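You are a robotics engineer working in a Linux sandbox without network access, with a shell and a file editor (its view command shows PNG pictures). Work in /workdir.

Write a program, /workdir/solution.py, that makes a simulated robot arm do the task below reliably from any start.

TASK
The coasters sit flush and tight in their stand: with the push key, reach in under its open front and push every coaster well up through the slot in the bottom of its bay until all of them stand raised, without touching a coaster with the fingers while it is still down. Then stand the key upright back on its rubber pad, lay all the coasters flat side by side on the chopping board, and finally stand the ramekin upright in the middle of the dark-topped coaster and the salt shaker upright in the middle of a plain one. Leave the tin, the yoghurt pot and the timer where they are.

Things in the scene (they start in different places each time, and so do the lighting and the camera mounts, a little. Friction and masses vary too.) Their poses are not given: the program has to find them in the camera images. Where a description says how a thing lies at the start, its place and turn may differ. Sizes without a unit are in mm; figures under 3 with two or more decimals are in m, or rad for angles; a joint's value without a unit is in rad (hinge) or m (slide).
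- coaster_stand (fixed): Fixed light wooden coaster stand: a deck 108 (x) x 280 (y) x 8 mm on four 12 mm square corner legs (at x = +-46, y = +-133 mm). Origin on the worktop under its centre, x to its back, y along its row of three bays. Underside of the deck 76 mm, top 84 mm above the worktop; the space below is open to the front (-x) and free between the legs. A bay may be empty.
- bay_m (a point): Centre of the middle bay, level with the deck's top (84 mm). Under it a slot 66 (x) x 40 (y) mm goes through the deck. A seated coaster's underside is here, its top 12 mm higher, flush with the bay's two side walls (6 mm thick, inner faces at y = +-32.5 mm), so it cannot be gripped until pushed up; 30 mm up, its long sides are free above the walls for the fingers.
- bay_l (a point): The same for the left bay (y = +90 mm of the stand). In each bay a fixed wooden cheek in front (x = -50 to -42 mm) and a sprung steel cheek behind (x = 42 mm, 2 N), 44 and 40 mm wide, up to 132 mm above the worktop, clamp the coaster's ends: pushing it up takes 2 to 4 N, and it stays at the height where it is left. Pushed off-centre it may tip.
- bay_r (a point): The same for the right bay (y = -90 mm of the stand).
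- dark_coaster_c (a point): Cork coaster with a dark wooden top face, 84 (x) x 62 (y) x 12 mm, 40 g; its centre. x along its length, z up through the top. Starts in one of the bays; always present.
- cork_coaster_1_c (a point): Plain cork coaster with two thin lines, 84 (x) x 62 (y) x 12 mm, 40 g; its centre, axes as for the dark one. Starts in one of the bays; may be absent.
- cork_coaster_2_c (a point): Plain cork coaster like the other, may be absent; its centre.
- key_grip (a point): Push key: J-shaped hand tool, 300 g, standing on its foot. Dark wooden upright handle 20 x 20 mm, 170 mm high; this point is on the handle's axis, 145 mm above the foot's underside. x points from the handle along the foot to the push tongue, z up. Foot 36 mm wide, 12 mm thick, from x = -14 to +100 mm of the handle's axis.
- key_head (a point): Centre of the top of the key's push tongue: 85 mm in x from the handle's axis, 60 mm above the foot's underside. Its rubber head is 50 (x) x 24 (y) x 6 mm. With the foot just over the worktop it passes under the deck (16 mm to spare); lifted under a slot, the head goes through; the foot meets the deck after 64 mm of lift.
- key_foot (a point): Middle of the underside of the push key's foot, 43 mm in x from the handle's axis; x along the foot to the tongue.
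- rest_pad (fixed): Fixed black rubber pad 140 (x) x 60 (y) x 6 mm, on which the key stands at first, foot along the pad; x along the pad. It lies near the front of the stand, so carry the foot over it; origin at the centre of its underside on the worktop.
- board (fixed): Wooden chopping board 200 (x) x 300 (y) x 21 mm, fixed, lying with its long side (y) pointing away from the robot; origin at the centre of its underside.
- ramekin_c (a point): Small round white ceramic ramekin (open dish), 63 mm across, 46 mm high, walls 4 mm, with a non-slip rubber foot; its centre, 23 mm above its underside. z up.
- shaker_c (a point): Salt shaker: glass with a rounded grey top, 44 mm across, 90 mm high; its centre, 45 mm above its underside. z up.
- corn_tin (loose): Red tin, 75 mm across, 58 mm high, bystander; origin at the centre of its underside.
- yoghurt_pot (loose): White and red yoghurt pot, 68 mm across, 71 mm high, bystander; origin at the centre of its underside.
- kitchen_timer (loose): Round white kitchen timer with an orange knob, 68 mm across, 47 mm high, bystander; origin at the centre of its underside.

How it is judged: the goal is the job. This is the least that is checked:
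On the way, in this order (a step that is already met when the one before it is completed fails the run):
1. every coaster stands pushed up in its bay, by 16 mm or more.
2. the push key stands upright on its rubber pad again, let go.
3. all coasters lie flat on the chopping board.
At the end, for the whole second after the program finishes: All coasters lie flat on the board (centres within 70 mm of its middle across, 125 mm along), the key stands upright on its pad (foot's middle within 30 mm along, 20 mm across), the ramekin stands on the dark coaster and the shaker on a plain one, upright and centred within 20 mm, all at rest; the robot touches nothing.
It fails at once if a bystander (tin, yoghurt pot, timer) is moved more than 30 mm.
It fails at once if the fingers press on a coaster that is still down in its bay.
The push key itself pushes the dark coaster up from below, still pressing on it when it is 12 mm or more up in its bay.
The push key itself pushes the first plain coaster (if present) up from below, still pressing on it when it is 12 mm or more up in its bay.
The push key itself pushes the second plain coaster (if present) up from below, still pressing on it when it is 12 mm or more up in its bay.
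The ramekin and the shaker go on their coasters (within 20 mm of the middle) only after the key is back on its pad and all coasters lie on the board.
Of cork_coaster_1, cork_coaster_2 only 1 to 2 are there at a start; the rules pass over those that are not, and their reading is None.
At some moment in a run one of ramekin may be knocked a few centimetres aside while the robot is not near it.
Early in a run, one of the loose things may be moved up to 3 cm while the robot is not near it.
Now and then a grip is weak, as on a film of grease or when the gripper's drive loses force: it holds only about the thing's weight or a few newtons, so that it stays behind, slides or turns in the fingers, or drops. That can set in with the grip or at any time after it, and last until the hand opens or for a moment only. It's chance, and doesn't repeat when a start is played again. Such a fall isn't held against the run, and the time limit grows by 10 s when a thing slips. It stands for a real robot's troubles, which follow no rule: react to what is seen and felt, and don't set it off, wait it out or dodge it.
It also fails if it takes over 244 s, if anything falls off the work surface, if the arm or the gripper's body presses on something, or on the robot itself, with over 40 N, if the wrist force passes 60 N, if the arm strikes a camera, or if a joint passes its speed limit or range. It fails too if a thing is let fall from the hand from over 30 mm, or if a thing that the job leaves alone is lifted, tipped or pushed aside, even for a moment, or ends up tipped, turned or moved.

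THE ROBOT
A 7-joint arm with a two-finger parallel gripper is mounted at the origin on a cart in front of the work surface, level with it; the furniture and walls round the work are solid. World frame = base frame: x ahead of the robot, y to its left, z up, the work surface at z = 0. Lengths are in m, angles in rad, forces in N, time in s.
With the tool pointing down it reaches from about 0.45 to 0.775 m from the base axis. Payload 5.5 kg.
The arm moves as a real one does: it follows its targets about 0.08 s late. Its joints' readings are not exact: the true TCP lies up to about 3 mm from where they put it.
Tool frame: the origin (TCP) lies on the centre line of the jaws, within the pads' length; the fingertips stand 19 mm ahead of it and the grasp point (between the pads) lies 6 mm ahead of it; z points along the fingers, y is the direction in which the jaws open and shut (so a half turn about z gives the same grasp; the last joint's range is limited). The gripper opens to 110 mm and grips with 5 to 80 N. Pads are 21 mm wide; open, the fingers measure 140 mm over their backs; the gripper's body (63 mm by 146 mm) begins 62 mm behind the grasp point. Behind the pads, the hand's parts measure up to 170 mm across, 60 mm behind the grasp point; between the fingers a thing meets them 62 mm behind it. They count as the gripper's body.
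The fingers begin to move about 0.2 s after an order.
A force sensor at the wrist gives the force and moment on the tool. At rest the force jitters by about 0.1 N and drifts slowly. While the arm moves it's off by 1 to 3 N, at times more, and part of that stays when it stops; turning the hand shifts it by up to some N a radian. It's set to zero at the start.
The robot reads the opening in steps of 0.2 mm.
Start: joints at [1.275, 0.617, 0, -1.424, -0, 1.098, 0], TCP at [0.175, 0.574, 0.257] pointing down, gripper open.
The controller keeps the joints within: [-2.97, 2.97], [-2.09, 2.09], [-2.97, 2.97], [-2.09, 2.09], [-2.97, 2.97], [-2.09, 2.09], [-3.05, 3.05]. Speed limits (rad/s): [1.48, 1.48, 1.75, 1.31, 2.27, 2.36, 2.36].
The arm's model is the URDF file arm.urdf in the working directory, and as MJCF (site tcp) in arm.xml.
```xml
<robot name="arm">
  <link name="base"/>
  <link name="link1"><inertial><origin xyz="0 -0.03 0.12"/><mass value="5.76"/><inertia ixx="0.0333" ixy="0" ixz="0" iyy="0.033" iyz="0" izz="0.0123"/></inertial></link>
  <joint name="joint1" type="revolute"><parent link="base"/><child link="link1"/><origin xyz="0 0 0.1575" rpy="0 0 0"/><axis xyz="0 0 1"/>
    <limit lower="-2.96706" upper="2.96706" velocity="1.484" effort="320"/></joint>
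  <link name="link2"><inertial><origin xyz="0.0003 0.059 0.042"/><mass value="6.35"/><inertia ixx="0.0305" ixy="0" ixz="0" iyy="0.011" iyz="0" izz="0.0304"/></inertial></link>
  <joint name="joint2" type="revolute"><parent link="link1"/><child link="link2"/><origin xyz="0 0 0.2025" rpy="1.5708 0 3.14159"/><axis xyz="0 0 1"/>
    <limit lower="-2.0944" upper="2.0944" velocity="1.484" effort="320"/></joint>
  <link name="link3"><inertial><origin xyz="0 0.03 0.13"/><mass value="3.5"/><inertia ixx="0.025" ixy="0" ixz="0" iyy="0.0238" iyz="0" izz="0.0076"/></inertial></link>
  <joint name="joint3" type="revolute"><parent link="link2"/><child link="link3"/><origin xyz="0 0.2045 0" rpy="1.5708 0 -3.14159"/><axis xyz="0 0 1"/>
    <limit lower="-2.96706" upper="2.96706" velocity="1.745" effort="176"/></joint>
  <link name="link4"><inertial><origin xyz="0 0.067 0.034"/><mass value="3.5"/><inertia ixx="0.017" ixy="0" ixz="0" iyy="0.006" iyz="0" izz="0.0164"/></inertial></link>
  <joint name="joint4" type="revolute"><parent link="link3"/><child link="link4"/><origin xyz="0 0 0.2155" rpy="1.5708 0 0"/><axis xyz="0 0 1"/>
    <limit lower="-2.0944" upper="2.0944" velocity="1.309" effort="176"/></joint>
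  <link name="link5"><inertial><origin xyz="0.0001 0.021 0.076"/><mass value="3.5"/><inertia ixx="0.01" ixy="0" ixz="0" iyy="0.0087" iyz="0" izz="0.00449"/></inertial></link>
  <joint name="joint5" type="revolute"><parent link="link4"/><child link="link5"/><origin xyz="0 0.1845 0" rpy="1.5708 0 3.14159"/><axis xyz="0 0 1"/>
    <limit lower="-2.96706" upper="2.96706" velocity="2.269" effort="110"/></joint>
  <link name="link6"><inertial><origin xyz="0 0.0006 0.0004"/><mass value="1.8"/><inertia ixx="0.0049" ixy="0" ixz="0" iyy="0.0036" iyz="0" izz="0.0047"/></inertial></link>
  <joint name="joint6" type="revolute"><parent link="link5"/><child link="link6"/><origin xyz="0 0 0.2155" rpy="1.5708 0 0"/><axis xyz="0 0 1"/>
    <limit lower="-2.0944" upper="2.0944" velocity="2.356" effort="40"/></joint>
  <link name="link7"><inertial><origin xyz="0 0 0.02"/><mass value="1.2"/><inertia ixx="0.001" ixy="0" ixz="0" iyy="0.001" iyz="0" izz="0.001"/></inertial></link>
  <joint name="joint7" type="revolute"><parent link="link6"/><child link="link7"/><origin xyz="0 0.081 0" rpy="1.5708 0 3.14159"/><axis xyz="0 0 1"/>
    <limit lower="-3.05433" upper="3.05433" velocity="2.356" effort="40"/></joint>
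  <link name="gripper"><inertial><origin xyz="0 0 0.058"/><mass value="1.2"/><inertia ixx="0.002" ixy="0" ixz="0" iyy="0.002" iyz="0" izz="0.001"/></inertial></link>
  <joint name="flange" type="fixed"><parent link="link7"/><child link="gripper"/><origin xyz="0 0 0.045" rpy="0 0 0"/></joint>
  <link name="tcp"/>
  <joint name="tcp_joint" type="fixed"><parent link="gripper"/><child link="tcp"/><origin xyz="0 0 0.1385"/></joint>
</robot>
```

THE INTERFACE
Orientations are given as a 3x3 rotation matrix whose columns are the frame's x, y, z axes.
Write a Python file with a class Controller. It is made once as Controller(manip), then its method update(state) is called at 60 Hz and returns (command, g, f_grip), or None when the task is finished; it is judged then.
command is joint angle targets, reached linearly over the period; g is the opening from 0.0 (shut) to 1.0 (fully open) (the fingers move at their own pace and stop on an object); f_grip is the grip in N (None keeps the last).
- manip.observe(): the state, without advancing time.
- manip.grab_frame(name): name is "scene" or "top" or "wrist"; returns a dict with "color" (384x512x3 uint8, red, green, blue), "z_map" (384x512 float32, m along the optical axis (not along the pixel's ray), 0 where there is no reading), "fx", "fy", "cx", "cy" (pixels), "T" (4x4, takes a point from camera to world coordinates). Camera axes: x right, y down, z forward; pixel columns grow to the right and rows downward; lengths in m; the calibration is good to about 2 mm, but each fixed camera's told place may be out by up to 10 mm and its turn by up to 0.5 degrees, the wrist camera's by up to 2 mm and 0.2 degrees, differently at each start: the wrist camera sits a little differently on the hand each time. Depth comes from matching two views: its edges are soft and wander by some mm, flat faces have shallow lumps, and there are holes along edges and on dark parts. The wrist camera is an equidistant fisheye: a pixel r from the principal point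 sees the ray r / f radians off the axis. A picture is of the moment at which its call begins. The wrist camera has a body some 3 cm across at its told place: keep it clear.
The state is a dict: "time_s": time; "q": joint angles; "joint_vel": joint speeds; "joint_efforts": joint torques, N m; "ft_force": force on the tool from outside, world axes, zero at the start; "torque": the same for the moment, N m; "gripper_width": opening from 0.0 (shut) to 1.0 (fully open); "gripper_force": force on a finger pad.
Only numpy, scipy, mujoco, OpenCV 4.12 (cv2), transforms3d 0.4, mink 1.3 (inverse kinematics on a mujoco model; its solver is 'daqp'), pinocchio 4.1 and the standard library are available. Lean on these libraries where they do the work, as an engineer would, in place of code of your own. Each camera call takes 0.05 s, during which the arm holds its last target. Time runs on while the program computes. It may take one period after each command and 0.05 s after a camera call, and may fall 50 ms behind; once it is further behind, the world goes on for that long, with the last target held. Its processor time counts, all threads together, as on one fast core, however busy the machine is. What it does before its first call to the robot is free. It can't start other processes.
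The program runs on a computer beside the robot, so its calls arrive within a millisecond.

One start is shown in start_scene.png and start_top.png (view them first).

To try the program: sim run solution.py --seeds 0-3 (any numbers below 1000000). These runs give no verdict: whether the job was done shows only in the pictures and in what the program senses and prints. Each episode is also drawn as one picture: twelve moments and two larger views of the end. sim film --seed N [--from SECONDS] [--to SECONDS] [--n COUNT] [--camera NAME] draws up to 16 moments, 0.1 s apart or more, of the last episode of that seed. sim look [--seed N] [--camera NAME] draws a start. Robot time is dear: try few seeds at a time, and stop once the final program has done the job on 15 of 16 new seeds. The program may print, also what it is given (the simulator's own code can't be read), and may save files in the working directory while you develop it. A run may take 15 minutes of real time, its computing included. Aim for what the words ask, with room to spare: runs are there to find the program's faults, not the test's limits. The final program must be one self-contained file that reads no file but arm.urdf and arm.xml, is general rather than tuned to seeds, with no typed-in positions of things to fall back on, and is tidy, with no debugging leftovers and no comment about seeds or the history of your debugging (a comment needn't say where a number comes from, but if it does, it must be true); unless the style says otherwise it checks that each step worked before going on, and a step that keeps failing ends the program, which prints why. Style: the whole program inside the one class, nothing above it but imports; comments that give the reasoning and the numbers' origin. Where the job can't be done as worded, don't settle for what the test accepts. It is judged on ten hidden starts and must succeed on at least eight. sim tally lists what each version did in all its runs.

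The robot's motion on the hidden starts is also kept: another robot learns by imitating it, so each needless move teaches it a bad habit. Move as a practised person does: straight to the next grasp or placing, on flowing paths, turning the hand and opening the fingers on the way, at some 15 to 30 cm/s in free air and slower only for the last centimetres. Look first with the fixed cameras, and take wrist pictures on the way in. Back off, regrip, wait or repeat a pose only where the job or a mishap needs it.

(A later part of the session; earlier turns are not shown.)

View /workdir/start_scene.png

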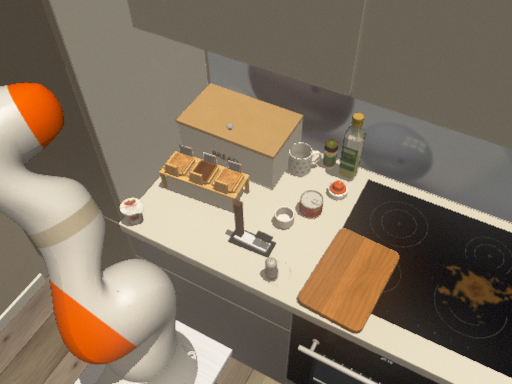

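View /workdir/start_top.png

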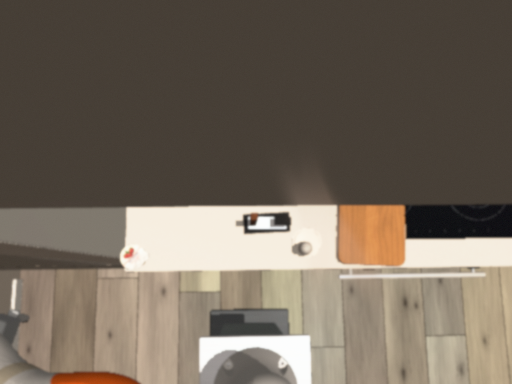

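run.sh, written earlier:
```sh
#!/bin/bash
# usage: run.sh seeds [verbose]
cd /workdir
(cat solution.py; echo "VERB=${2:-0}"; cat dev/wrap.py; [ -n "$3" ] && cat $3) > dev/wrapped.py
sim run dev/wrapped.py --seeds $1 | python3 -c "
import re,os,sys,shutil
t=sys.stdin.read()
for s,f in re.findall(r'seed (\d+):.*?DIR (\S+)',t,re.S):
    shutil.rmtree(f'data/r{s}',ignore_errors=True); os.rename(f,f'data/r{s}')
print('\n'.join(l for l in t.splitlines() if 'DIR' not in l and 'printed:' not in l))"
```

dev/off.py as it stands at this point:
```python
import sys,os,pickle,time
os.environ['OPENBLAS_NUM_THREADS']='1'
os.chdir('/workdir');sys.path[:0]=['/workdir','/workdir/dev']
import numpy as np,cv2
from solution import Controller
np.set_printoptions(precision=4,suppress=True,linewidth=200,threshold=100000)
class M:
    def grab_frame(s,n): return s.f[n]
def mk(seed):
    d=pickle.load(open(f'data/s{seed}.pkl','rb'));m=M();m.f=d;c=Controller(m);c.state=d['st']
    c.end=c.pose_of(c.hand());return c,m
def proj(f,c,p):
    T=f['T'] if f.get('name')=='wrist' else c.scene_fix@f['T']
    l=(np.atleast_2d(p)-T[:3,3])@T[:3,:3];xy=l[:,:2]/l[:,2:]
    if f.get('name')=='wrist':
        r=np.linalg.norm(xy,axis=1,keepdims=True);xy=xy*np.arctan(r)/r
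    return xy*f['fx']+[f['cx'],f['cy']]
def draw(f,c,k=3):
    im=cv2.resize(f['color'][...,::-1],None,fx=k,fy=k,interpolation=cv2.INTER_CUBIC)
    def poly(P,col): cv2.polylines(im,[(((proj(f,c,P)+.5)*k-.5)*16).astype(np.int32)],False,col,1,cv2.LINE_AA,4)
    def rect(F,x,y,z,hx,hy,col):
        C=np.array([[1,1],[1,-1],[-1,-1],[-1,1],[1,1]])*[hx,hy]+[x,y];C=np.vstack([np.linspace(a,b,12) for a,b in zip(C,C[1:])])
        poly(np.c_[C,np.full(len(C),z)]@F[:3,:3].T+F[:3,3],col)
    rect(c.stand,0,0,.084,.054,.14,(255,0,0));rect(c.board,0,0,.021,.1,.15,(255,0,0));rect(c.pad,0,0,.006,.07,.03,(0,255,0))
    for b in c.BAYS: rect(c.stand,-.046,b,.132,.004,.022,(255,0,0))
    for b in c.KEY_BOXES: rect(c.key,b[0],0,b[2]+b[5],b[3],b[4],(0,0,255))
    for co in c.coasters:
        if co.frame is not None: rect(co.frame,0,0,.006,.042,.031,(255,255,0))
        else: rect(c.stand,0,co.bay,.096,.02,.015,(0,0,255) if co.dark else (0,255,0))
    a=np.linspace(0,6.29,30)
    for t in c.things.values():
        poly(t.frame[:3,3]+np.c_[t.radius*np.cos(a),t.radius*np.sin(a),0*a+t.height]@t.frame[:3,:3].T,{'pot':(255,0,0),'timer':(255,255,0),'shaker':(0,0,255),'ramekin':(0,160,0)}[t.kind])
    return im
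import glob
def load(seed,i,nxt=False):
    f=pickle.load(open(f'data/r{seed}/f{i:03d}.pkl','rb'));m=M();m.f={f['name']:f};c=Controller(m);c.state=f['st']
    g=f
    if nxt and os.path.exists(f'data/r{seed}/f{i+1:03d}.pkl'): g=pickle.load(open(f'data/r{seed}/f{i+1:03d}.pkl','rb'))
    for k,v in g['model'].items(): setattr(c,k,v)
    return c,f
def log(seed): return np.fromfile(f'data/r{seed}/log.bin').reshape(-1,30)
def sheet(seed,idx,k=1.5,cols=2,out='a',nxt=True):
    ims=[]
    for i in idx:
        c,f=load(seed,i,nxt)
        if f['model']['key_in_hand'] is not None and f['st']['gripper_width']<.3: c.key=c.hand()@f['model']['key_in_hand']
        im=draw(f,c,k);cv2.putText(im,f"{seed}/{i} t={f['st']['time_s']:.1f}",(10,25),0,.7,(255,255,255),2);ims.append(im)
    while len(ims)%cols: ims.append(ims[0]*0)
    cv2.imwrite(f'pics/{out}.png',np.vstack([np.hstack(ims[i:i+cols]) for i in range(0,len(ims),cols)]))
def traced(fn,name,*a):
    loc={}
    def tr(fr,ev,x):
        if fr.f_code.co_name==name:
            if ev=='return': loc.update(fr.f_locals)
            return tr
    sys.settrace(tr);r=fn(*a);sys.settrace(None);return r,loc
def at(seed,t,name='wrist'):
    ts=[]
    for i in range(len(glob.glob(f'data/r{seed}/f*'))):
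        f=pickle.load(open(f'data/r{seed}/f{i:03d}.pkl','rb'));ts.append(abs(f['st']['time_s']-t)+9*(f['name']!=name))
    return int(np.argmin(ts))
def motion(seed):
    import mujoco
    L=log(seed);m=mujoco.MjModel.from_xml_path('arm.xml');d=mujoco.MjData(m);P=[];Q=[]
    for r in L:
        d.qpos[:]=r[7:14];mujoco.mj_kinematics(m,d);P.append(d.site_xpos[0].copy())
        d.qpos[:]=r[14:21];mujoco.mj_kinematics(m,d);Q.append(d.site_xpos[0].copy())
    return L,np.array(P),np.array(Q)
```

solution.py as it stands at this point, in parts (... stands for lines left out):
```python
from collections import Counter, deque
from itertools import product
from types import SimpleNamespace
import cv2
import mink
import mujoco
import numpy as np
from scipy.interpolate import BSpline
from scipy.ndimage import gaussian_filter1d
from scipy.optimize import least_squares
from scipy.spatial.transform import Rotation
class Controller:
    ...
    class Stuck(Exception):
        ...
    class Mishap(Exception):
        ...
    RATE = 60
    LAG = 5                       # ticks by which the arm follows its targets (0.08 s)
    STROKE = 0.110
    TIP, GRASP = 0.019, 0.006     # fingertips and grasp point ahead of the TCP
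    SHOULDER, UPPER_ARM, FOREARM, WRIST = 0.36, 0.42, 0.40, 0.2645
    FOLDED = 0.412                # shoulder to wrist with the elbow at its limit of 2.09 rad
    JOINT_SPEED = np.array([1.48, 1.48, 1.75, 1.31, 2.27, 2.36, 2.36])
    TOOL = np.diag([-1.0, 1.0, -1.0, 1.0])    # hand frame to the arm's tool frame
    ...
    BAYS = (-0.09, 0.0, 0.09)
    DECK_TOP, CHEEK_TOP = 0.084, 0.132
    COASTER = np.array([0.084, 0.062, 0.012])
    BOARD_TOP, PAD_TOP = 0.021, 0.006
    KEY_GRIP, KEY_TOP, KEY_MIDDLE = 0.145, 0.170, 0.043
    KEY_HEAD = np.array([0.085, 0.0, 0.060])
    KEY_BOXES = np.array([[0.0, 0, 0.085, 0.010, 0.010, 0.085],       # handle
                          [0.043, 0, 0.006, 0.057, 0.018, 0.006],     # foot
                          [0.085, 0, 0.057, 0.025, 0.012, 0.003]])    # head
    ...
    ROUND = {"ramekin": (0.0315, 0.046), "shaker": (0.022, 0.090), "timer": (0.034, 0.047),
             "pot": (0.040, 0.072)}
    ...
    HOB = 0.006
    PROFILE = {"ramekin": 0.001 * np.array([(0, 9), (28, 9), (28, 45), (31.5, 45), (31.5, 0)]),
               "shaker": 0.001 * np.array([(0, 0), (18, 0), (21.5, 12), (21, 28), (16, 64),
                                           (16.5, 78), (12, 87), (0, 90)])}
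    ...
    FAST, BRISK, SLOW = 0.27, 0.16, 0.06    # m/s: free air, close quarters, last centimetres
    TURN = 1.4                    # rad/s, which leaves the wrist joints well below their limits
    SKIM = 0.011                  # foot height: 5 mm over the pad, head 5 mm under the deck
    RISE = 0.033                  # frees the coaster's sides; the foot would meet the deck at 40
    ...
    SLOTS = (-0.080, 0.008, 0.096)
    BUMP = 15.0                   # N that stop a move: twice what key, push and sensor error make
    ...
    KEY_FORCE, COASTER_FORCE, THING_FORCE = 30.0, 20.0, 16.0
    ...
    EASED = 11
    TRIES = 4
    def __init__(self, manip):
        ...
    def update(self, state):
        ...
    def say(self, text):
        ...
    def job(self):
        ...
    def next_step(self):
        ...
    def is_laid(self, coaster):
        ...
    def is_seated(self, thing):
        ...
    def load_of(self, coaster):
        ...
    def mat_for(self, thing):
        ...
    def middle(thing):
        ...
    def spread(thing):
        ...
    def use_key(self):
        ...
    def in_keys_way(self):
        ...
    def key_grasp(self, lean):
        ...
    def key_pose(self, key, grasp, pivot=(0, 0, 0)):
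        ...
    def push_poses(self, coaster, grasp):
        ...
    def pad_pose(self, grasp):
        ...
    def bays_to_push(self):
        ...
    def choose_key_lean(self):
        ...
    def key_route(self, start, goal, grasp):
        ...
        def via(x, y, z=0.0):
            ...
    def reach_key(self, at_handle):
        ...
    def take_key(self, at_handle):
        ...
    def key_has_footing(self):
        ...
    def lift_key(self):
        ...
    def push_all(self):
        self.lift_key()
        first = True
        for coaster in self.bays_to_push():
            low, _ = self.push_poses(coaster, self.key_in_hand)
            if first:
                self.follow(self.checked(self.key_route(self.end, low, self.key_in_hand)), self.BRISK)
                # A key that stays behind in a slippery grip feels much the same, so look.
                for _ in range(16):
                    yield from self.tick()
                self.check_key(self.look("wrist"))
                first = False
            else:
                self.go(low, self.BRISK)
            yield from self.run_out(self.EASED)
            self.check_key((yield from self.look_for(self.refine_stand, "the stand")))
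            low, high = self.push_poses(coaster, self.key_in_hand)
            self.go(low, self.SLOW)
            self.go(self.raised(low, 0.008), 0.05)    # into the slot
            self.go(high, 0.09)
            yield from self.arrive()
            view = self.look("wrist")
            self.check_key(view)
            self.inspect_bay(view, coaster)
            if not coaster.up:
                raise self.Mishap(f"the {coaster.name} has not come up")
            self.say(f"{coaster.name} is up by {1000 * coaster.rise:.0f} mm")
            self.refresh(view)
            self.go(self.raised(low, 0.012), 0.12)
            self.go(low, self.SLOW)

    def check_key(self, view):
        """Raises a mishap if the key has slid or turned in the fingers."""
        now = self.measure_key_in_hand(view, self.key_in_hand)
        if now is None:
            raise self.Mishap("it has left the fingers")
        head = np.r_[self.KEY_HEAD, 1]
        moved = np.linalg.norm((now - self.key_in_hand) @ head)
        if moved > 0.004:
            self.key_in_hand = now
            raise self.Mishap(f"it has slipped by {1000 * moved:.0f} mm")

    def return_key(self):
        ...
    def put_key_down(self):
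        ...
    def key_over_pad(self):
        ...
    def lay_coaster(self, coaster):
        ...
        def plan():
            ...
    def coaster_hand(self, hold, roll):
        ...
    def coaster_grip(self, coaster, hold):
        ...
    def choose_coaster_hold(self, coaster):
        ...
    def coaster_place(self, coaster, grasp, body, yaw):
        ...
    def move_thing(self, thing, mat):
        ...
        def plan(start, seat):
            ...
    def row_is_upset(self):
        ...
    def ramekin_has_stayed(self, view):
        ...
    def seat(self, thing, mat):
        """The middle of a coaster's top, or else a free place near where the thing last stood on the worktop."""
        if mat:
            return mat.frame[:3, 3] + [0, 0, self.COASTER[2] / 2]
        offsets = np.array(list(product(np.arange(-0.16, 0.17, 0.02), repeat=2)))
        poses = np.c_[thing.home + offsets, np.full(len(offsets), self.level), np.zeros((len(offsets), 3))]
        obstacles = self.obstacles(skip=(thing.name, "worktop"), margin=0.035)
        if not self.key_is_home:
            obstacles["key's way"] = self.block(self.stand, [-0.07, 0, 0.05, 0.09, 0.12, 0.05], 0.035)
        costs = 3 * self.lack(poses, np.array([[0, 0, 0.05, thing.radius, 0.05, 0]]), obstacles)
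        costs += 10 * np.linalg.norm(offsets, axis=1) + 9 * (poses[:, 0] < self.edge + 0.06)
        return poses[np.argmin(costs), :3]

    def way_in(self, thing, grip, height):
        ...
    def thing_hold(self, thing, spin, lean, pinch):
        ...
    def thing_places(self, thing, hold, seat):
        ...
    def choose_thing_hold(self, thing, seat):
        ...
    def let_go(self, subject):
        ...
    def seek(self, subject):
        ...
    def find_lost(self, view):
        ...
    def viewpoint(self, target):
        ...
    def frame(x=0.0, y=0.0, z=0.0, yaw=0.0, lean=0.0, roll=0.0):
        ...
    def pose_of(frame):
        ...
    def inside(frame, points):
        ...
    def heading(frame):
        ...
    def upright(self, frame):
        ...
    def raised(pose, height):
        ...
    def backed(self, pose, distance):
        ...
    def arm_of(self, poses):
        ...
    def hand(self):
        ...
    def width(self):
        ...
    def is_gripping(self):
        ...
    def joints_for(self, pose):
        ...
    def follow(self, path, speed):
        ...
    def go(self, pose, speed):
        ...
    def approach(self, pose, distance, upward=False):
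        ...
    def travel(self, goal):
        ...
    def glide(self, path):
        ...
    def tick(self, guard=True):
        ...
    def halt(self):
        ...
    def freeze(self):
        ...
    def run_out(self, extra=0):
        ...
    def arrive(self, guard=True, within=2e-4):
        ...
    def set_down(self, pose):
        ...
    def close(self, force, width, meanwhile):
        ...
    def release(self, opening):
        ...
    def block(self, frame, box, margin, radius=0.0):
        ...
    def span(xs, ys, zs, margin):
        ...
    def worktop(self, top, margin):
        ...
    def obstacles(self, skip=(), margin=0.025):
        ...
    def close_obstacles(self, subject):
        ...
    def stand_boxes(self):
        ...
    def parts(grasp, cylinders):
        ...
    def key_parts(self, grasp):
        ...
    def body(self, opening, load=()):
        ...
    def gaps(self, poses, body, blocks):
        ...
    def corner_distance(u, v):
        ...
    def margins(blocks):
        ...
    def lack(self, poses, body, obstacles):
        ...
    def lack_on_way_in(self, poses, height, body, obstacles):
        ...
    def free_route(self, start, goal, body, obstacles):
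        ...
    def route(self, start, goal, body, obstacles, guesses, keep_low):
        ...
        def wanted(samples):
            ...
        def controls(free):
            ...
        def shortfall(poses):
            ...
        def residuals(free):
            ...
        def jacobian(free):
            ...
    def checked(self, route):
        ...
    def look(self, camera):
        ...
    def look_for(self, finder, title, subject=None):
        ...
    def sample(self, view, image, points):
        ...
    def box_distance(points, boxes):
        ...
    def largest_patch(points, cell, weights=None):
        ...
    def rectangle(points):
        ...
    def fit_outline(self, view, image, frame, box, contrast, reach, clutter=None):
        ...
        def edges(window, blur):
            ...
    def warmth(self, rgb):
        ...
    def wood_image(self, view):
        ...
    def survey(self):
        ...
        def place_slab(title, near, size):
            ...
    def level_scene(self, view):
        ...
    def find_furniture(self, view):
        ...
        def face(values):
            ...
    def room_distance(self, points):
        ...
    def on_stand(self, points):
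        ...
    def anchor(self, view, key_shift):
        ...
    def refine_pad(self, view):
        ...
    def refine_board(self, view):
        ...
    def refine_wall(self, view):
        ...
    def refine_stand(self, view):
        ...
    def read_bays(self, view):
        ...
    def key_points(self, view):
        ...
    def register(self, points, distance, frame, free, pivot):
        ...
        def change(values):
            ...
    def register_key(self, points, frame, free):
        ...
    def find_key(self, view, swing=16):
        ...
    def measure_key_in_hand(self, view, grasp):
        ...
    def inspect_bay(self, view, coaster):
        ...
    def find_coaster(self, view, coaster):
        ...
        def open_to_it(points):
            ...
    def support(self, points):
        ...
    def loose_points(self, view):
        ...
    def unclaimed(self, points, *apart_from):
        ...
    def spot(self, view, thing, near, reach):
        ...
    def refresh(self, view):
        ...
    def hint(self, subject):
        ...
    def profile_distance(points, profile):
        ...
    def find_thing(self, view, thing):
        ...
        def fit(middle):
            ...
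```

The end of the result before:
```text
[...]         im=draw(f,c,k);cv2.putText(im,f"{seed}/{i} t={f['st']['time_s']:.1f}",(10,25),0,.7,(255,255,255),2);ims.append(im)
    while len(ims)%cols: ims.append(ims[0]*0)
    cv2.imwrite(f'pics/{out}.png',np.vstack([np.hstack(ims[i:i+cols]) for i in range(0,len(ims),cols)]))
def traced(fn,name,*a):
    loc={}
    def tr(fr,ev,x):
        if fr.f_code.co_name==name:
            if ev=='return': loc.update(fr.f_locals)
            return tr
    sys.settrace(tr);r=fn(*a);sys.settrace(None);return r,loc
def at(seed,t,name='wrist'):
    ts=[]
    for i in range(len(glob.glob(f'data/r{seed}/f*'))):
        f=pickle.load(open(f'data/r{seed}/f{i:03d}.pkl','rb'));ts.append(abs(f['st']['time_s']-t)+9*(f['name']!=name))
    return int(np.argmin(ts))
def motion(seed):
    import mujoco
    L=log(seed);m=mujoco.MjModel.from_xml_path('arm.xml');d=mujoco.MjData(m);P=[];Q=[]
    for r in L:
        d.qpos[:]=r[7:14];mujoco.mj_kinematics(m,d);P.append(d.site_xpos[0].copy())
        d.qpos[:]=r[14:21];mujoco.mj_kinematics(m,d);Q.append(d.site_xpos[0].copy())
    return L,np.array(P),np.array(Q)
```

```bash
cd /workdir; sed -n 728,935p solution.py; cat dev/wrap.py; cat dev/ed.py
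```

```bash
cd /workdir; grep -l "5001" /tmp/bash_jobs.*/*/stdout 2>/dev/null | head; for f in $(grep -l "seed 5001" /tmp/bash_jobs.*/*/stdout 2>/dev/null | head -1); do cat $f; done
```

```text
            lack = self.lack_on_way_in(grips, 0.06, self.body(holds[0].opening), obstacles)
            places, place_costs = self.thing_places(thing, holds[0], seat)
            costs = (2 * lack + 0.12 * np.abs(grips[:, 3] - self.end[3]) + 0.8 * np.abs(grips[:, 4:]).sum(axis=1)
                     + (place_costs + 0.12 * np.abs(grips[:, 3:4] - places[:, 3])).min(axis=1) + 0.6 * pinch)
            best = np.argmin(costs + 10 * (lack > 0.85))
            if lack[best] <= 0.85:
                plans.append((costs[best], holds[best]))
                if lack[best] + place_costs.min() == 0 and costs[best] < 0.3:
                    break
        if not plans:
            raise self.Stuck(f"there is no room to take hold of the {thing.name}")
        return min(plans, key=lambda plan: plan[0])[1]

    # ------------------------------------------------------------------ after a mishap

    def let_go(self, subject):
        """Gives up a grip without dropping anything, and notes what has to be looked for."""
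        yield from self.halt()
        if subject and subject.grasp is not None:
            frame = self.frame(*self.end) @ subject.grasp
            moved = np.linalg.norm(frame[:2, 3] - subject.frame[:2, 3])
            in_bay = subject.kind == "coaster" and subject.in_bay and moved < 0.03
            if self.is_gripping():
                if in_bay or (subject.kind != "coaster" and moved < 0.06):
                    yield from self.set_down(subject.grip)
                else:
                    yield from self.set_down(self.raised(self.end, self.support(frame[None, :3, 3])[0] - frame[2, 3]))
                frame = self.frame(*self.end) @ subject.grasp
            elif not in_bay:
                frame[2, 3], subject.lost = self.support(frame[None, :3, 3])[0], True
                # If it has fallen on the way, it may have shoved whatever lies about there.
                for other in (self.things["ramekin"], self.things["shaker"], *self.coasters):
                    if moved > 0.03 and not (other.kind == "coaster" and other.in_bay):
                        other.lost |= np.linalg.norm((other.frame - frame)[:2, 3]) < 0.12
            if not in_bay:
                subject.frame, subject.in_bay = frame, False
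            subject.grasp = None
        if self.opening == 0:
            gripping = self.is_gripping()
            yield from self.release(self.width() + 0.012 if gripping else 0.074)
            self.go(self.raised(self.end, 0.04 if gripping else 0.01), self.BRISK)

    def seek(self, subject):
        """Looks for what has fallen or been knocked away: from where the hand is, then over the
        place that the scene camera suggests, then all round where it was last known."""
        last = subject.frame[:2, 3].copy()
        spots = [None, "hint", (0, 0), (0, -0.1), (0.11, 0), (0, 0.11), (-0.09, 0), (0, -0.2), (0, 0.22)]
        for spot in spots[int(np.linalg.norm(last - self.end[:2]) > 0.13):]:
            if spot is None:
                yield from self.arrive()
            else:
                target = self.hint(subject) if spot == "hint" else last + spot
                if target is None:
                    continue
                yield from self.travel(self.viewpoint(target))
                subject.frame = self.frame(*target, subject.frame[2, 3], self.heading(subject.frame))
            self.find_lost(self.look("wrist"))
            if not subject.lost:
                return
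        raise self.Stuck(f"cannot find the {subject.name}")

    def find_lost(self, view):
        """The dark coaster comes before the plain ones, since its cork rim could pass for one."""
        for subject in [*self.things.values(), *sorted(self.coasters, key=lambda c: not c.dark)]:
            if subject.lost:
                finder = self.find_coaster if subject.kind == "coaster" else self.find_thing
                subject.lost = not finder(view, subject)

    def viewpoint(self, target):
        """A pose with room round it from which the wrist camera has a place in the middle of its view."""
        choices = product(self.end[3] + np.radians(np.arange(-180, 180, 30)), np.radians([0, -15, 15]),
                          (0.2, 0.17, 0.14))
        poses = np.array([self.pose_of(self.frame(*target, 0.03, yaw, lean) @ self.frame(-0.02, 0, distance))
                          for yaw, lean, distance in choices])
        costs = (3 * self.lack(poses, self.body(self.opening), self.obstacles()) - 8 * poses[:, 2]
                 + 0.3 * np.abs(poses[:, 3] - self.end[3]) + np.abs(poses[:, 4]))
        return poses[np.argmin(costs)]

    # ================================================================== moving

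    @staticmethod
    def frame(x=0.0, y=0.0, z=0.0, yaw=0.0, lean=0.0, roll=0.0):
        frame = np.eye(4)
        frame[:3, :3] = Rotation.from_euler("ZXY", [yaw, roll, lean]).as_matrix()
        frame[:3, 3] = x, y, z
        return frame

    @staticmethod
    def pose_of(frame):
        """Yaw is counted within a half turn of the arm's plane, as the last joint's range is."""
        yaw, roll, lean = Rotation.from_matrix(frame[:3, :3]).as_euler("ZXY")
        bearing = np.arctan2(frame[1, 3], frame[0, 3])
        return np.r_[frame[:3, 3], bearing + (yaw - bearing + np.pi) % (2 * np.pi) - np.pi, lean, roll]

    @staticmethod
    def inside(frame, points):
        return (points - frame[:3, 3]) @ frame[:3, :3]

    @staticmethod
    def heading(frame):
        return np.arctan2(frame[1, 0], frame[0, 0])

    def upright(self, frame):
        return self.frame(*frame[:3, 3], self.heading(frame))

    @staticmethod
    def raised(pose, height):
        return pose + [0, 0, height, 0, 0, 0]

    def backed(self, pose, distance):
        return pose + np.r_[distance * self.frame(*pose)[:3, 2], 0, 0, 0]

    def arm_of(self, poses):
        """How the arm stands for many poses: with the elbow up in the arm's plane, all of it
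        follows from the wrist's place. `back` runs up the forearm, `right` is square to the plane."""
        turn = Rotation.from_euler("ZXY", poses[:, [3, 5, 4]]).as_matrix()
        wrist = poses[:, :3] + self.WRIST * turn[:, :, 2]
        out, rise = np.hypot(wrist[:, 0], wrist[:, 1]), wrist[:, 2] - self.SHOULDER
        length, bearing = np.hypot(out, rise), np.arctan2(wrist[:, 1], wrist[:, 0])
        slope = np.arccos(np.clip((length ** 2 + self.FOREARM ** 2 - self.UPPER_ARM ** 2)
                                  / (2 * length * self.FOREARM), -1, 1)) - np.arctan2(rise, out)
        back = np.c_[-np.cos(slope) * np.cos(bearing), -np.cos(slope) * np.sin(bearing), np.sin(slope)]
        right = np.c_[np.sin(bearing), -np.cos(bearing), 0 * bearing]
        return SimpleNamespace(turn=turn, wrist=wrist, length=length, bearing=bearing, back=back, right=right)

    def hand(self):
        """The hand's frame by the joint readings."""
        arm = mink.Configuration(self.arm.model, self.state["q"])
        return arm.get_transform_frame_to_world("tcp", "site").as_matrix() @ self.TOOL

    def width(self):
        return self.state["gripper_width"] * self.STROKE

    def is_gripping(self):
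        return self.width() > 0.003 and self.state["gripper_force"] > 1.0

    def joints_for(self, pose):
        before = self.arm.q
        self.reach_task.set_target(mink.SE3.from_matrix(self.frame(*pose) @ self.TOOL))
        for _ in range(2):
            step = mink.solve_ik(self.arm, [self.reach_task, self.elbow_task], 1.0, "daqp",
                                 damping=1e-7, limits=self.limits)
            self.arm.integrate_inplace(step, 1.0)
        step = self.arm.q - before
        self.arm.update(before + step / max(1.0, np.max(np.abs(step) * self.RATE / self.JOINT_SPEED) / 0.85))
        return self.arm.q

    def follow(self, path, speed):
        """Queues a path at the given speed, slower where the hand or a joint has much to turn."""
        path = np.vstack([self.end, path])
        steps = np.diff(path, axis=0)
        spans = np.maximum(np.linalg.norm(steps[:, :3], axis=1) / speed,
                           np.linalg.norm(steps[:, 3:] * [1, 2, 2], axis=1) / self.TURN)
        arm = self.arm_of(path)
        elbow = np.arccos(np.clip((arm.length ** 2 - self.UPPER_ARM ** 2 - self.FOREARM ** 2)
                                  / (2 * self.UPPER_ARM * self.FOREARM), -1, 1))
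        # The forearm swivels fast where the hand is nearly in line with it, and the last
        # joint has to undo that on top of its own turn.
        swivel = np.unwrap(np.arctan2(*(np.sum(arm.turn[:, :, 2] * axis, axis=1)
                                        for axis in (arm.right, np.cross(arm.back, arm.right)))))
        spans = np.max([spans, np.abs(np.diff(elbow)) / (0.7 * self.JOINT_SPEED[3]),
                        (np.abs(steps[:, 3]) + np.abs(np.diff(swivel))) / (0.7 * self.JOINT_SPEED[6])], axis=0)
        times = np.r_[0, np.cumsum(spans + 1e-9)]
        ticks = np.linspace(0, times[-1], int(np.ceil(times[-1] * self.RATE)) + 1)[1:]
        self.queue.extend(np.column_stack([np.interp(ticks, times, column) for column in path.T]))
        self.end = path[-1]

    def go(self, pose, speed):
        self.follow([pose], speed)

    def approach(self, pose, distance, upward=False):
        """Lines up `distance` short of a pose and goes in straight, slowly at the last."""
        short = self.raised if upward else self.backed
        if distance:
            self.go(short(pose, distance), self.BRISK)
            self.go(short(pose, 0.012), 0.12)
        self.go(pose, self.SLOW)

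    def travel(self, goal):
        """Empty-handed move to a pose above the next target."""
        if np.linalg.norm(goal[:3] - self.end[:3]) < 0.03:
            yield from self.glide([goal])
        else:
            body = self.body(max(self.opening, self.width()))
            yield from self.glide(self.checked(self.free_route(self.end, goal, body, self.obstacles())))

    def glide(self, path):
        """Follows a path through free air, eases off and starts down. Returns while the hand
        sinks slowly: the moment for a picture, from which the last centimetres flow on."""
        left = np.linalg.norm(np.array(path)[:, :3] - path[-1][:3], axis=1)
        self.follow(path, np.interp(left, (0, 0.05), (self.BRISK, self.FAST)))
        self.go(self.raised(self.end, -0.009), self.SLOW)
        yield from self.run_out(4)

    def tick(self, guard=True):
        """One control period, watching for a bump and for a thing leaving the fingers."""
        yield
        force = np.linalg.norm(self.state["ft_force"])
        if guard and force > self.BUMP:
            self.freeze()
            raise self.Mishap(f"the hand met something ({force:.0f} N)")
        if self.held_width is None:
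            return
        if self.width() < 0.8 * self.held_width:
            raise self.Mishap("it has slipped out of the fingers")
        if self.state["gripper_force"] < 0.6 * self.squeeze and self.can_regrip and self.can_regrip():
            raise self.Mishap(f"the grip has weakened to {self.state['gripper_force']:.0f} N")


import pickle, os, time, traceback
Base = Controller; np.set_printoptions(suppress=True)
class Controller(Base):
    def __init__(s, m):
        s.dir=f'data/run_{time.time():.3f}_{os.getpid()}'; os.makedirs(s.dir); print('DIR',s.dir)
        s.n=0; s.logf=open(s.dir+'/log.bin','wb')
        class M:
            def grab_frame(_,name):
                f=m.grab_frame(name); g=dict(f); g['name']=name; g['st']=s.state
                g['model']={k:getattr(s,k,None) for k in ('stand','board','pad','key','key_in_hand','things','coasters',"level","neutral","scene_fix",'room','edge','wall','end')}
                pickle.dump(g,open(f'{s.dir}/f{s.n:03d}.pkl','wb')); s.n+=1
                return f
        super().__init__(M())
    def update(s,st):
        try: r=super().update(st)
        except Exception: traceback.print_exc(file=__import__('sys').stdout); return None
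        if r is not None:
            s.logf.write(np.r_[st['time_s'],s.sent[-1],r[0],st['q'],st['ft_force'],st['torque'],st['gripper_width']*110,st['gripper_force'],s.opening*1000].tobytes()); s.logf.flush()
        return r
    def P(s,F): return np.round(s.pose_of(F)*[1000,1000,1000,57.3,57.3,57.3],1)
    def refine_stand(s,v):
        r=super().refine_stand(v)
        if VERB: s.say(f'   stand {s.P(s.stand)[:4]} {r} {getattr(s,'dbg',0)} {getattr(s,'dbg2',0)}')
        return r
    def measure_key_in_hand(s,v,g):
        r=super().measure_key_in_hand(v,g)
        if VERB: s.say(f'   inhand {None if r is None else s.P(r@s.frame(*s.KEY_HEAD))}')
        return r
    def find_key(s,v):
        r=super().find_key(v)
        if VERB: s.say(f'   key {r} {s.P(s.key)} pad {s.P(s.pad)[:4]}')
        return r
    def find_coaster(s,v,c):
        r=super().find_coaster(v,c)
        if VERB: s.say(f'   coaster {r} {s.P(c.frame)}')
        return r
    def find_thing(s,v,t):
        r=super().find_thing(v,t)
        if VERB: s.say(f'   {t.name} {r} {s.P(t.frame)}')
        return r
s=open('/workdir/solution.py').read()
def rep(a,b,n=1):
    global s
    assert s.count(a)==n,(s.count(a),a)
    s=s.replace(a,b)
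def between(a,b,new):
    global s
    assert s.count(a)==1,(s.count(a),a)
    i=s.index(a);j=s.index(b,i);s=s[:i]+new+s[j:]
def save(): open('/workdir/solution.py','w').write(s)
```

```bash
cd /workdir; cp solution.py dev/v27.py; cat > /tmp/e.py <<'EOF'
import sys; sys.path.insert(0,'/workdir/dev')
import ed
ed.rep('''            self.refresh(view)
            self.go(self.raised(low, 0.012), 0.12)
            self.go(low, self.SLOW)
''','''            # A knock can put something in the key's way, and the hand hides much from its own camera.
            self.refresh(self.look("scene"))
            self.refresh(view)
            self.go(self.raised(low, 0.012), 0.12)
            self.go(low, self.SLOW)
            if self.in_keys_way():
                return    # the key waits on its pad until the way is cleared
''')
ed.rep('''            raise self.Mishap("it has left the fingers")
        head =''','''            raise self.Mishap("it has left the fingers")
        self.key = view.hand @ now
        head =''')
ed.rep('''        if not self.key_is_home:
            obstacles["key's way"]''','''        if self.bays_to_push():
            obstacles["key's way"]''')
ed.save()
EOF
python3 /tmp/e.py; diff dev/v27.py solution.py; grep -n "\.up\b" solution.py; sed -n 1628,1662p solution.py; dev/run.sh 5000
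```

```text
419a420,421
>             # A knock can put something in the key's way, and the hand hides much from its own camera.
>             self.refresh(self.look("scene"))
422a425,426
>             if self.in_keys_way():
>                 return    # the key waits on its pad until the way is cleared
428a433
>         self.key = view.hand @ now
684c689
<         if not self.key_is_home:
---
>         if self.bays_to_push():
310:        down = [c for c in self.coasters if not c.up]
417:            if not coaster.up:
495:        if coaster.in_bay and not coaster.up:
1521:        clutter += [[0, c.bay, 0.108, 0.042, 0.031, 0.024] for c in self.coasters if c.up and c.in_bay]
1655:        coaster.up = coaster.rise > self.RISE - 0.008
        return key is not None

    def measure_key_in_hand(self, view, grasp):
        """Between flat jaws the key can only slide and turn about them."""
        points = self.key_points(view)
        key = view.hand @ grasp
        near = self.inside(key, points)
        handle = near[(np.abs(near[:, 0]) < 0.03) & (np.abs(near[:, 1]) < 0.008) & (near[:, 2] > 0.11), 2]
        if len(handle) < 20:
            return None
        key = key @ self.frame(0, 0, np.percentile(handle, 95) - self.KEY_TOP)
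        key = self.register_key(points, key, [0, 2, 4])
        return None if key is None else np.linalg.inv(view.hand) @ key

    # ------------------------------------------------------------------ coasters

    def inspect_bay(self, view, coaster):
        """Height and tilt of a coaster in its bay. The cheeks fix it along x."""
        bay = self.stand @ self.frame(0, coaster.bay, self.DECK_TOP)
        near = self.inside(bay, view.points)
        x, y, z = near.T
        top = (np.abs(x) < 0.036) & (np.abs(y) < 0.024) & (z > 0.006) & (z < 0.07)
        if top.sum() < 150:
            return False
        design = np.c_[near[top, :2], np.ones(top.sum())]
        slope_x, slope_y, height = np.linalg.lstsq(design, z[top], rcond=None)[0]
        coaster.rise, coaster.tint = height - self.COASTER[2], np.median(view.tint[top])
        coaster.up = coaster.rise > self.RISE - 0.008
        across = y[(np.abs(x) < 0.03) & (np.abs(y) < 0.045) & (np.abs(z - height - slope_x * x - slope_y * y) < 0.004)]
        low, high = np.percentile(across, [1, 99]) if len(across) > 100 else (0, 0)
        middle = (low + high) / 2 if abs(high - low - self.COASTER[1]) < 0.006 else 0.0
        coaster.frame = bay @ self.frame(0, middle, height - self.COASTER[2] / 2, 0,
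                                         -np.arctan(slope_x), np.arctan(slope_y))
        return True

seed 5000: ran (61.53 s, 0.94 s of it while the program computed)
  peaks (forces smoothed over 0.04 s; joint_speed as a share of its limit): {'wrist_N': 5.39, 'joint_speed': 0.74}
       9.1 s  plain coaster of the right bay is up by 31 mm
       9.1 s  the ramekin has moved by 86 mm
      11.5 s  plain coaster of the middle bay is up by 31 mm
      13.8 s  dark coaster of the left bay is up by 32 mm
      19.7 s  key is back on its pad
      26.4 s  plain coaster of the right bay lies on the board
      30.4 s  lay the plain coaster of the middle bay: it has slipped out of the fingers
      36.8 s  plain coaster of the middle bay lies on the board
      41.1 s  lay the dark coaster of the left bay: it has slipped out of the fingers
      47.8 s  dark coaster of the left bay lies on the board
      53.9 s  ramekin stands on the dark coaster of the left bay
      60.0 s  shaker stands on the plain coaster of the right bay
      60.2 s  done
seed 5000 drawn, picture: /workdir/pics/film_142_5000.png
1 run
```

```bash
cd /workdir; python3 - <<'EOF'
import sys; sys.path.insert(0,'dev')
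from off import *
L=log(5000)
for a,b in ((28.8,30.6),(39.4,41.3)):
    for r in L[(L[:,0]>a)&(L[:,0]<b)][::6]:
        print(f"{r[0]:.2f} z={r[3]*1000:.0f} F={np.round(r[21:24],1)} w={r[27]:.1f} g={r[28]:.1f}")
    print()
EOF
```

View /workdir/pics/film_142_5000.png

```text
28.82 z=185 F=[0.5 2.4 0.3] w=73.9 g=0.0
28.92 z=182 F=[0.9 2.6 1. ] w=73.9 g=0.0
29.07 z=177 F=[0.1 0.2 0.6] w=73.9 g=0.0
29.17 z=169 F=[-0.3  0.1  0.3] w=73.9 g=0.0
29.27 z=158 F=[0.4 0.7 1.2] w=73.9 g=0.0
29.37 z=149 F=[-0.4 -0.4 -0.5] w=73.9 g=0.0
29.47 z=142 F=[-1.   0.5 -0.2] w=73.9 g=0.0
29.57 z=138 F=[-1.1 -0.5 -0.5] w=73.9 g=0.0
29.67 z=136 F=[-0.8 -0.3 -0. ] w=73.9 g=0.0
29.88 z=136 F=[-0.4  0.   0.1] w=67.3 g=0.0
29.98 z=136 F=[-0.9 -0.2  1.2] w=61.4 g=20.0
30.07 z=137 F=[-0.2 -0.1 -2.1] w=61.4 g=20.0
30.18 z=141 F=[-0.6  0.1 -0.6] w=61.8 g=1.2
30.27 z=148 F=[-0.9 -0.  -0.7] w=61.8 g=0.9
30.38 z=156 F=[-0.3 -0.1 -0.5] w=61.0 g=0.0
30.48 z=165 F=[-0.6  0.9 -0.3] w=11.2 g=0.0
30.57 z=171 F=[-0.1  0.5  0.4] w=1.4 g=0.0

39.41 z=188 F=[-0.8  0.1  0.9] w=73.9 g=0.0
39.51 z=187 F=[-0.4  2.1  0.5] w=73.9 g=0.0
39.61 z=184 F=[ 0.1  1.4 -0.4] w=73.9 g=0.0
39.76 z=181 F=[-1.   1.  -0.2] w=73.9 g=0.0
39.86 z=175 F=[-0.5  0.9  1. ] w=73.9 g=0.0
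39.96 z=166 F=[-0.4  0.1  0.1] w=73.9 g=0.0
40.06 z=155 F=[-1.2 -0.4 -0.1] w=73.9 g=0.0
40.16 z=146 F=[-1.   0.7 -1.3] w=73.9 g=0.0
40.26 z=140 F=[-0.3  0.6 -0.4] w=73.9 g=0.0
40.36 z=137 F=[0.2 0.3 0.2] w=73.9 g=0.0
40.46 z=136 F=[-0.4 -0.1 -0.3] w=73.9 g=0.0
40.61 z=136 F=[-0.3 -0.  -0.1] w=72.4 g=0.0
40.71 z=136 F=[-0.4  0.1  0.1] w=61.4 g=20.0
40.81 z=137 F=[-0.2  0.1 -1.7] w=61.4 g=20.0
40.91 z=140 F=[-0.3 -0.2 -0.6] w=61.8 g=1.6
41.01 z=147 F=[ 0.2 -0.2 -1.1] w=61.8 g=0.9
41.11 z=156 F=[-0.   0.3 -0.5] w=61.4 g=0.8
41.21 z=163 F=[0.3 0.5 0.4] w=12.4 g=0.0
```

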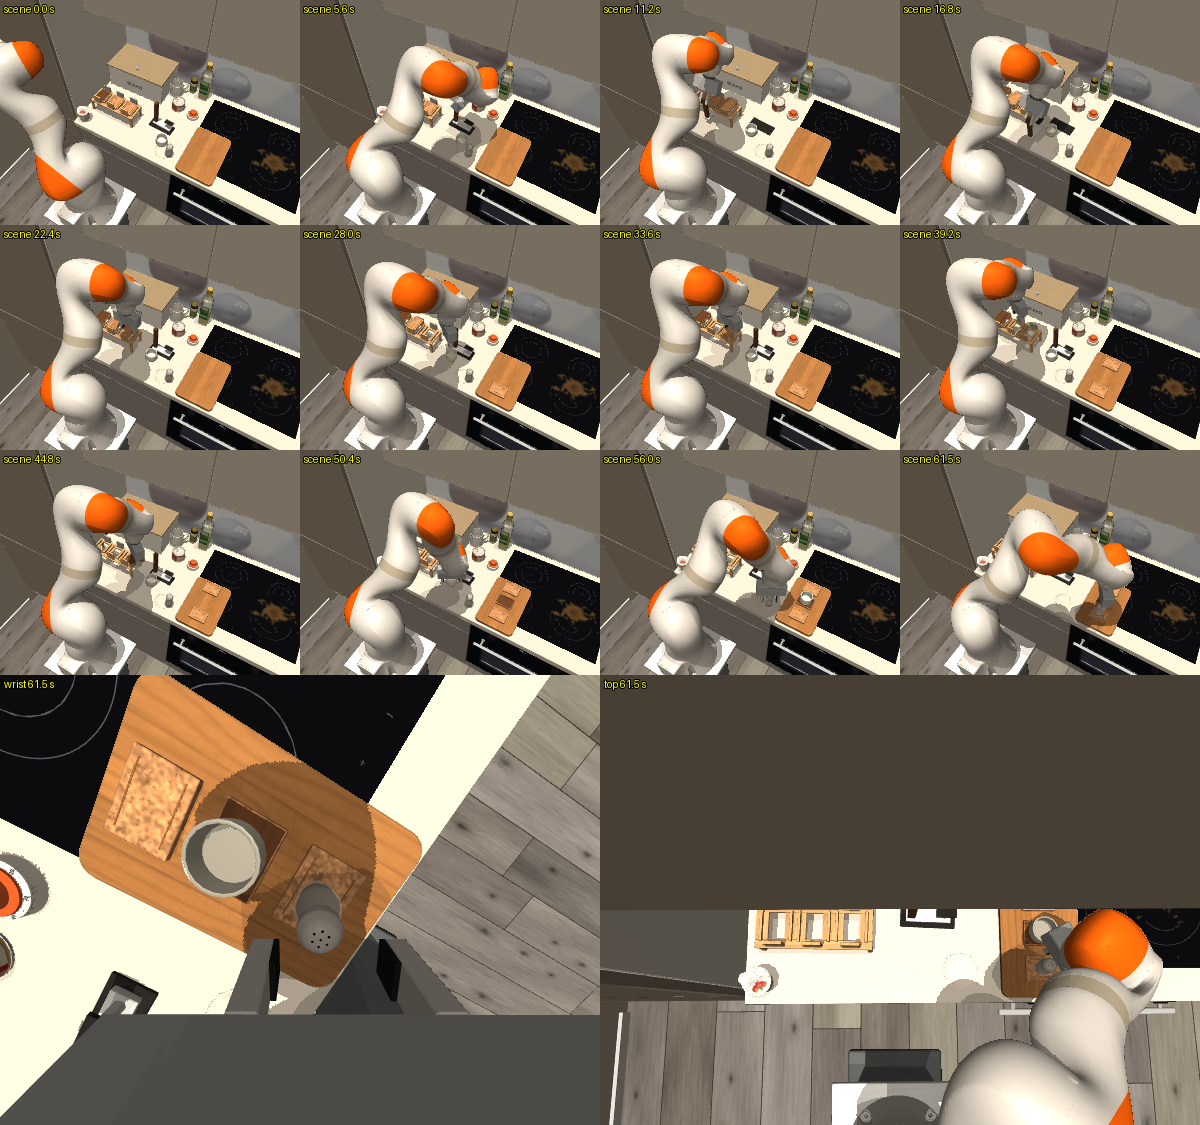

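```bash
cd /workdir; cat > dev/inj2.py <<'EOF'
Base2 = Controller
class Controller(Base2):
    cleared=False
    def in_keys_way(s):
        if not s.cleared and any(c.up for c in s.coasters) and s.bays_to_push(): return s.things['ramekin']
        return super().in_keys_way()
    def move_thing(s,t,m):
        yield from super().move_thing(t,m)
        s.cleared=True
EOF
dev/run.sh 1000 0 dev/inj2.py; timeout 1500 python3 dev/dry.py "range(84)" | tail -8
```

```text
seed 1000: ran (70.27 s, 2.03 s of it while the program computed)
  peaks (forces smoothed over 0.04 s; joint_speed as a share of its limit): {'wrist_N': 9.27, 'joint_speed': 0.79}
       9.0 s  plain coaster of the right bay is up by 32 mm
      13.0 s  key is back on its pad
      17.6 s  ramekin stands aside
      23.3 s  key: it has slipped by 10 mm
      26.9 s  plain coaster of the middle bay is up by 31 mm
      29.1 s  dark coaster of the left bay is up by 31 mm
      33.9 s  key is back on its pad
      40.6 s  plain coaster of the right bay lies on the board
      48.5 s  plain coaster of the middle bay lies on the board
      52.1 s  the ramekin has moved by 68 mm
      57.0 s  dark coaster of the left bay lies on the board
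      63.1 s  ramekin stands on the dark coaster of the left bay
      68.8 s  shaker stands on the plain coaster of the right bay
      69.0 s  done
seed 1000 drawn, picture: /workdir/pics/film_143_1000.png
1 run
multiprocessing.pool.RemoteTraceback: 
"""
Traceback (most recent call last):
  File "/workdir/dev/dry.py", line 33, in one
    r=c.update(st)
  File "/workdir/solution.py", line 130, in update
    next(self.steps)
    ~~~~^^^^^^^^^^^^
  File "/workdir/solution.py", line 156, in job
    yield from action
  File "/workdir/solution.py", line 243, in use_key
    yield from self.push_all()
  File "/workdir/solution.py", line 403, in push_all
    self.check_key(self.look("wrist"))
    ~~~~~~~~~~~~~~^^^^^^^^^^^^^^^^^^^^
  File "/workdir/solution.py", line 433, in check_key
    self.key = view.hand @ now
               ^^^^^^^^^
AttributeError: 'NoneType' object has no attribute 'hand'
"""

The above exception was the direct cause of the following exception:

Traceback (most recent call last):
  File "/workdir/dev/dry.py", line 66, in <module>
    for r in p.imap(one,eval(sys.argv[1])): print(r,flush=True)
             ~~~~~~^^^^^^^^^^^^^^^^^^^^^^^
AttributeError: 'NoneType' object has no attribute 'hand'
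```

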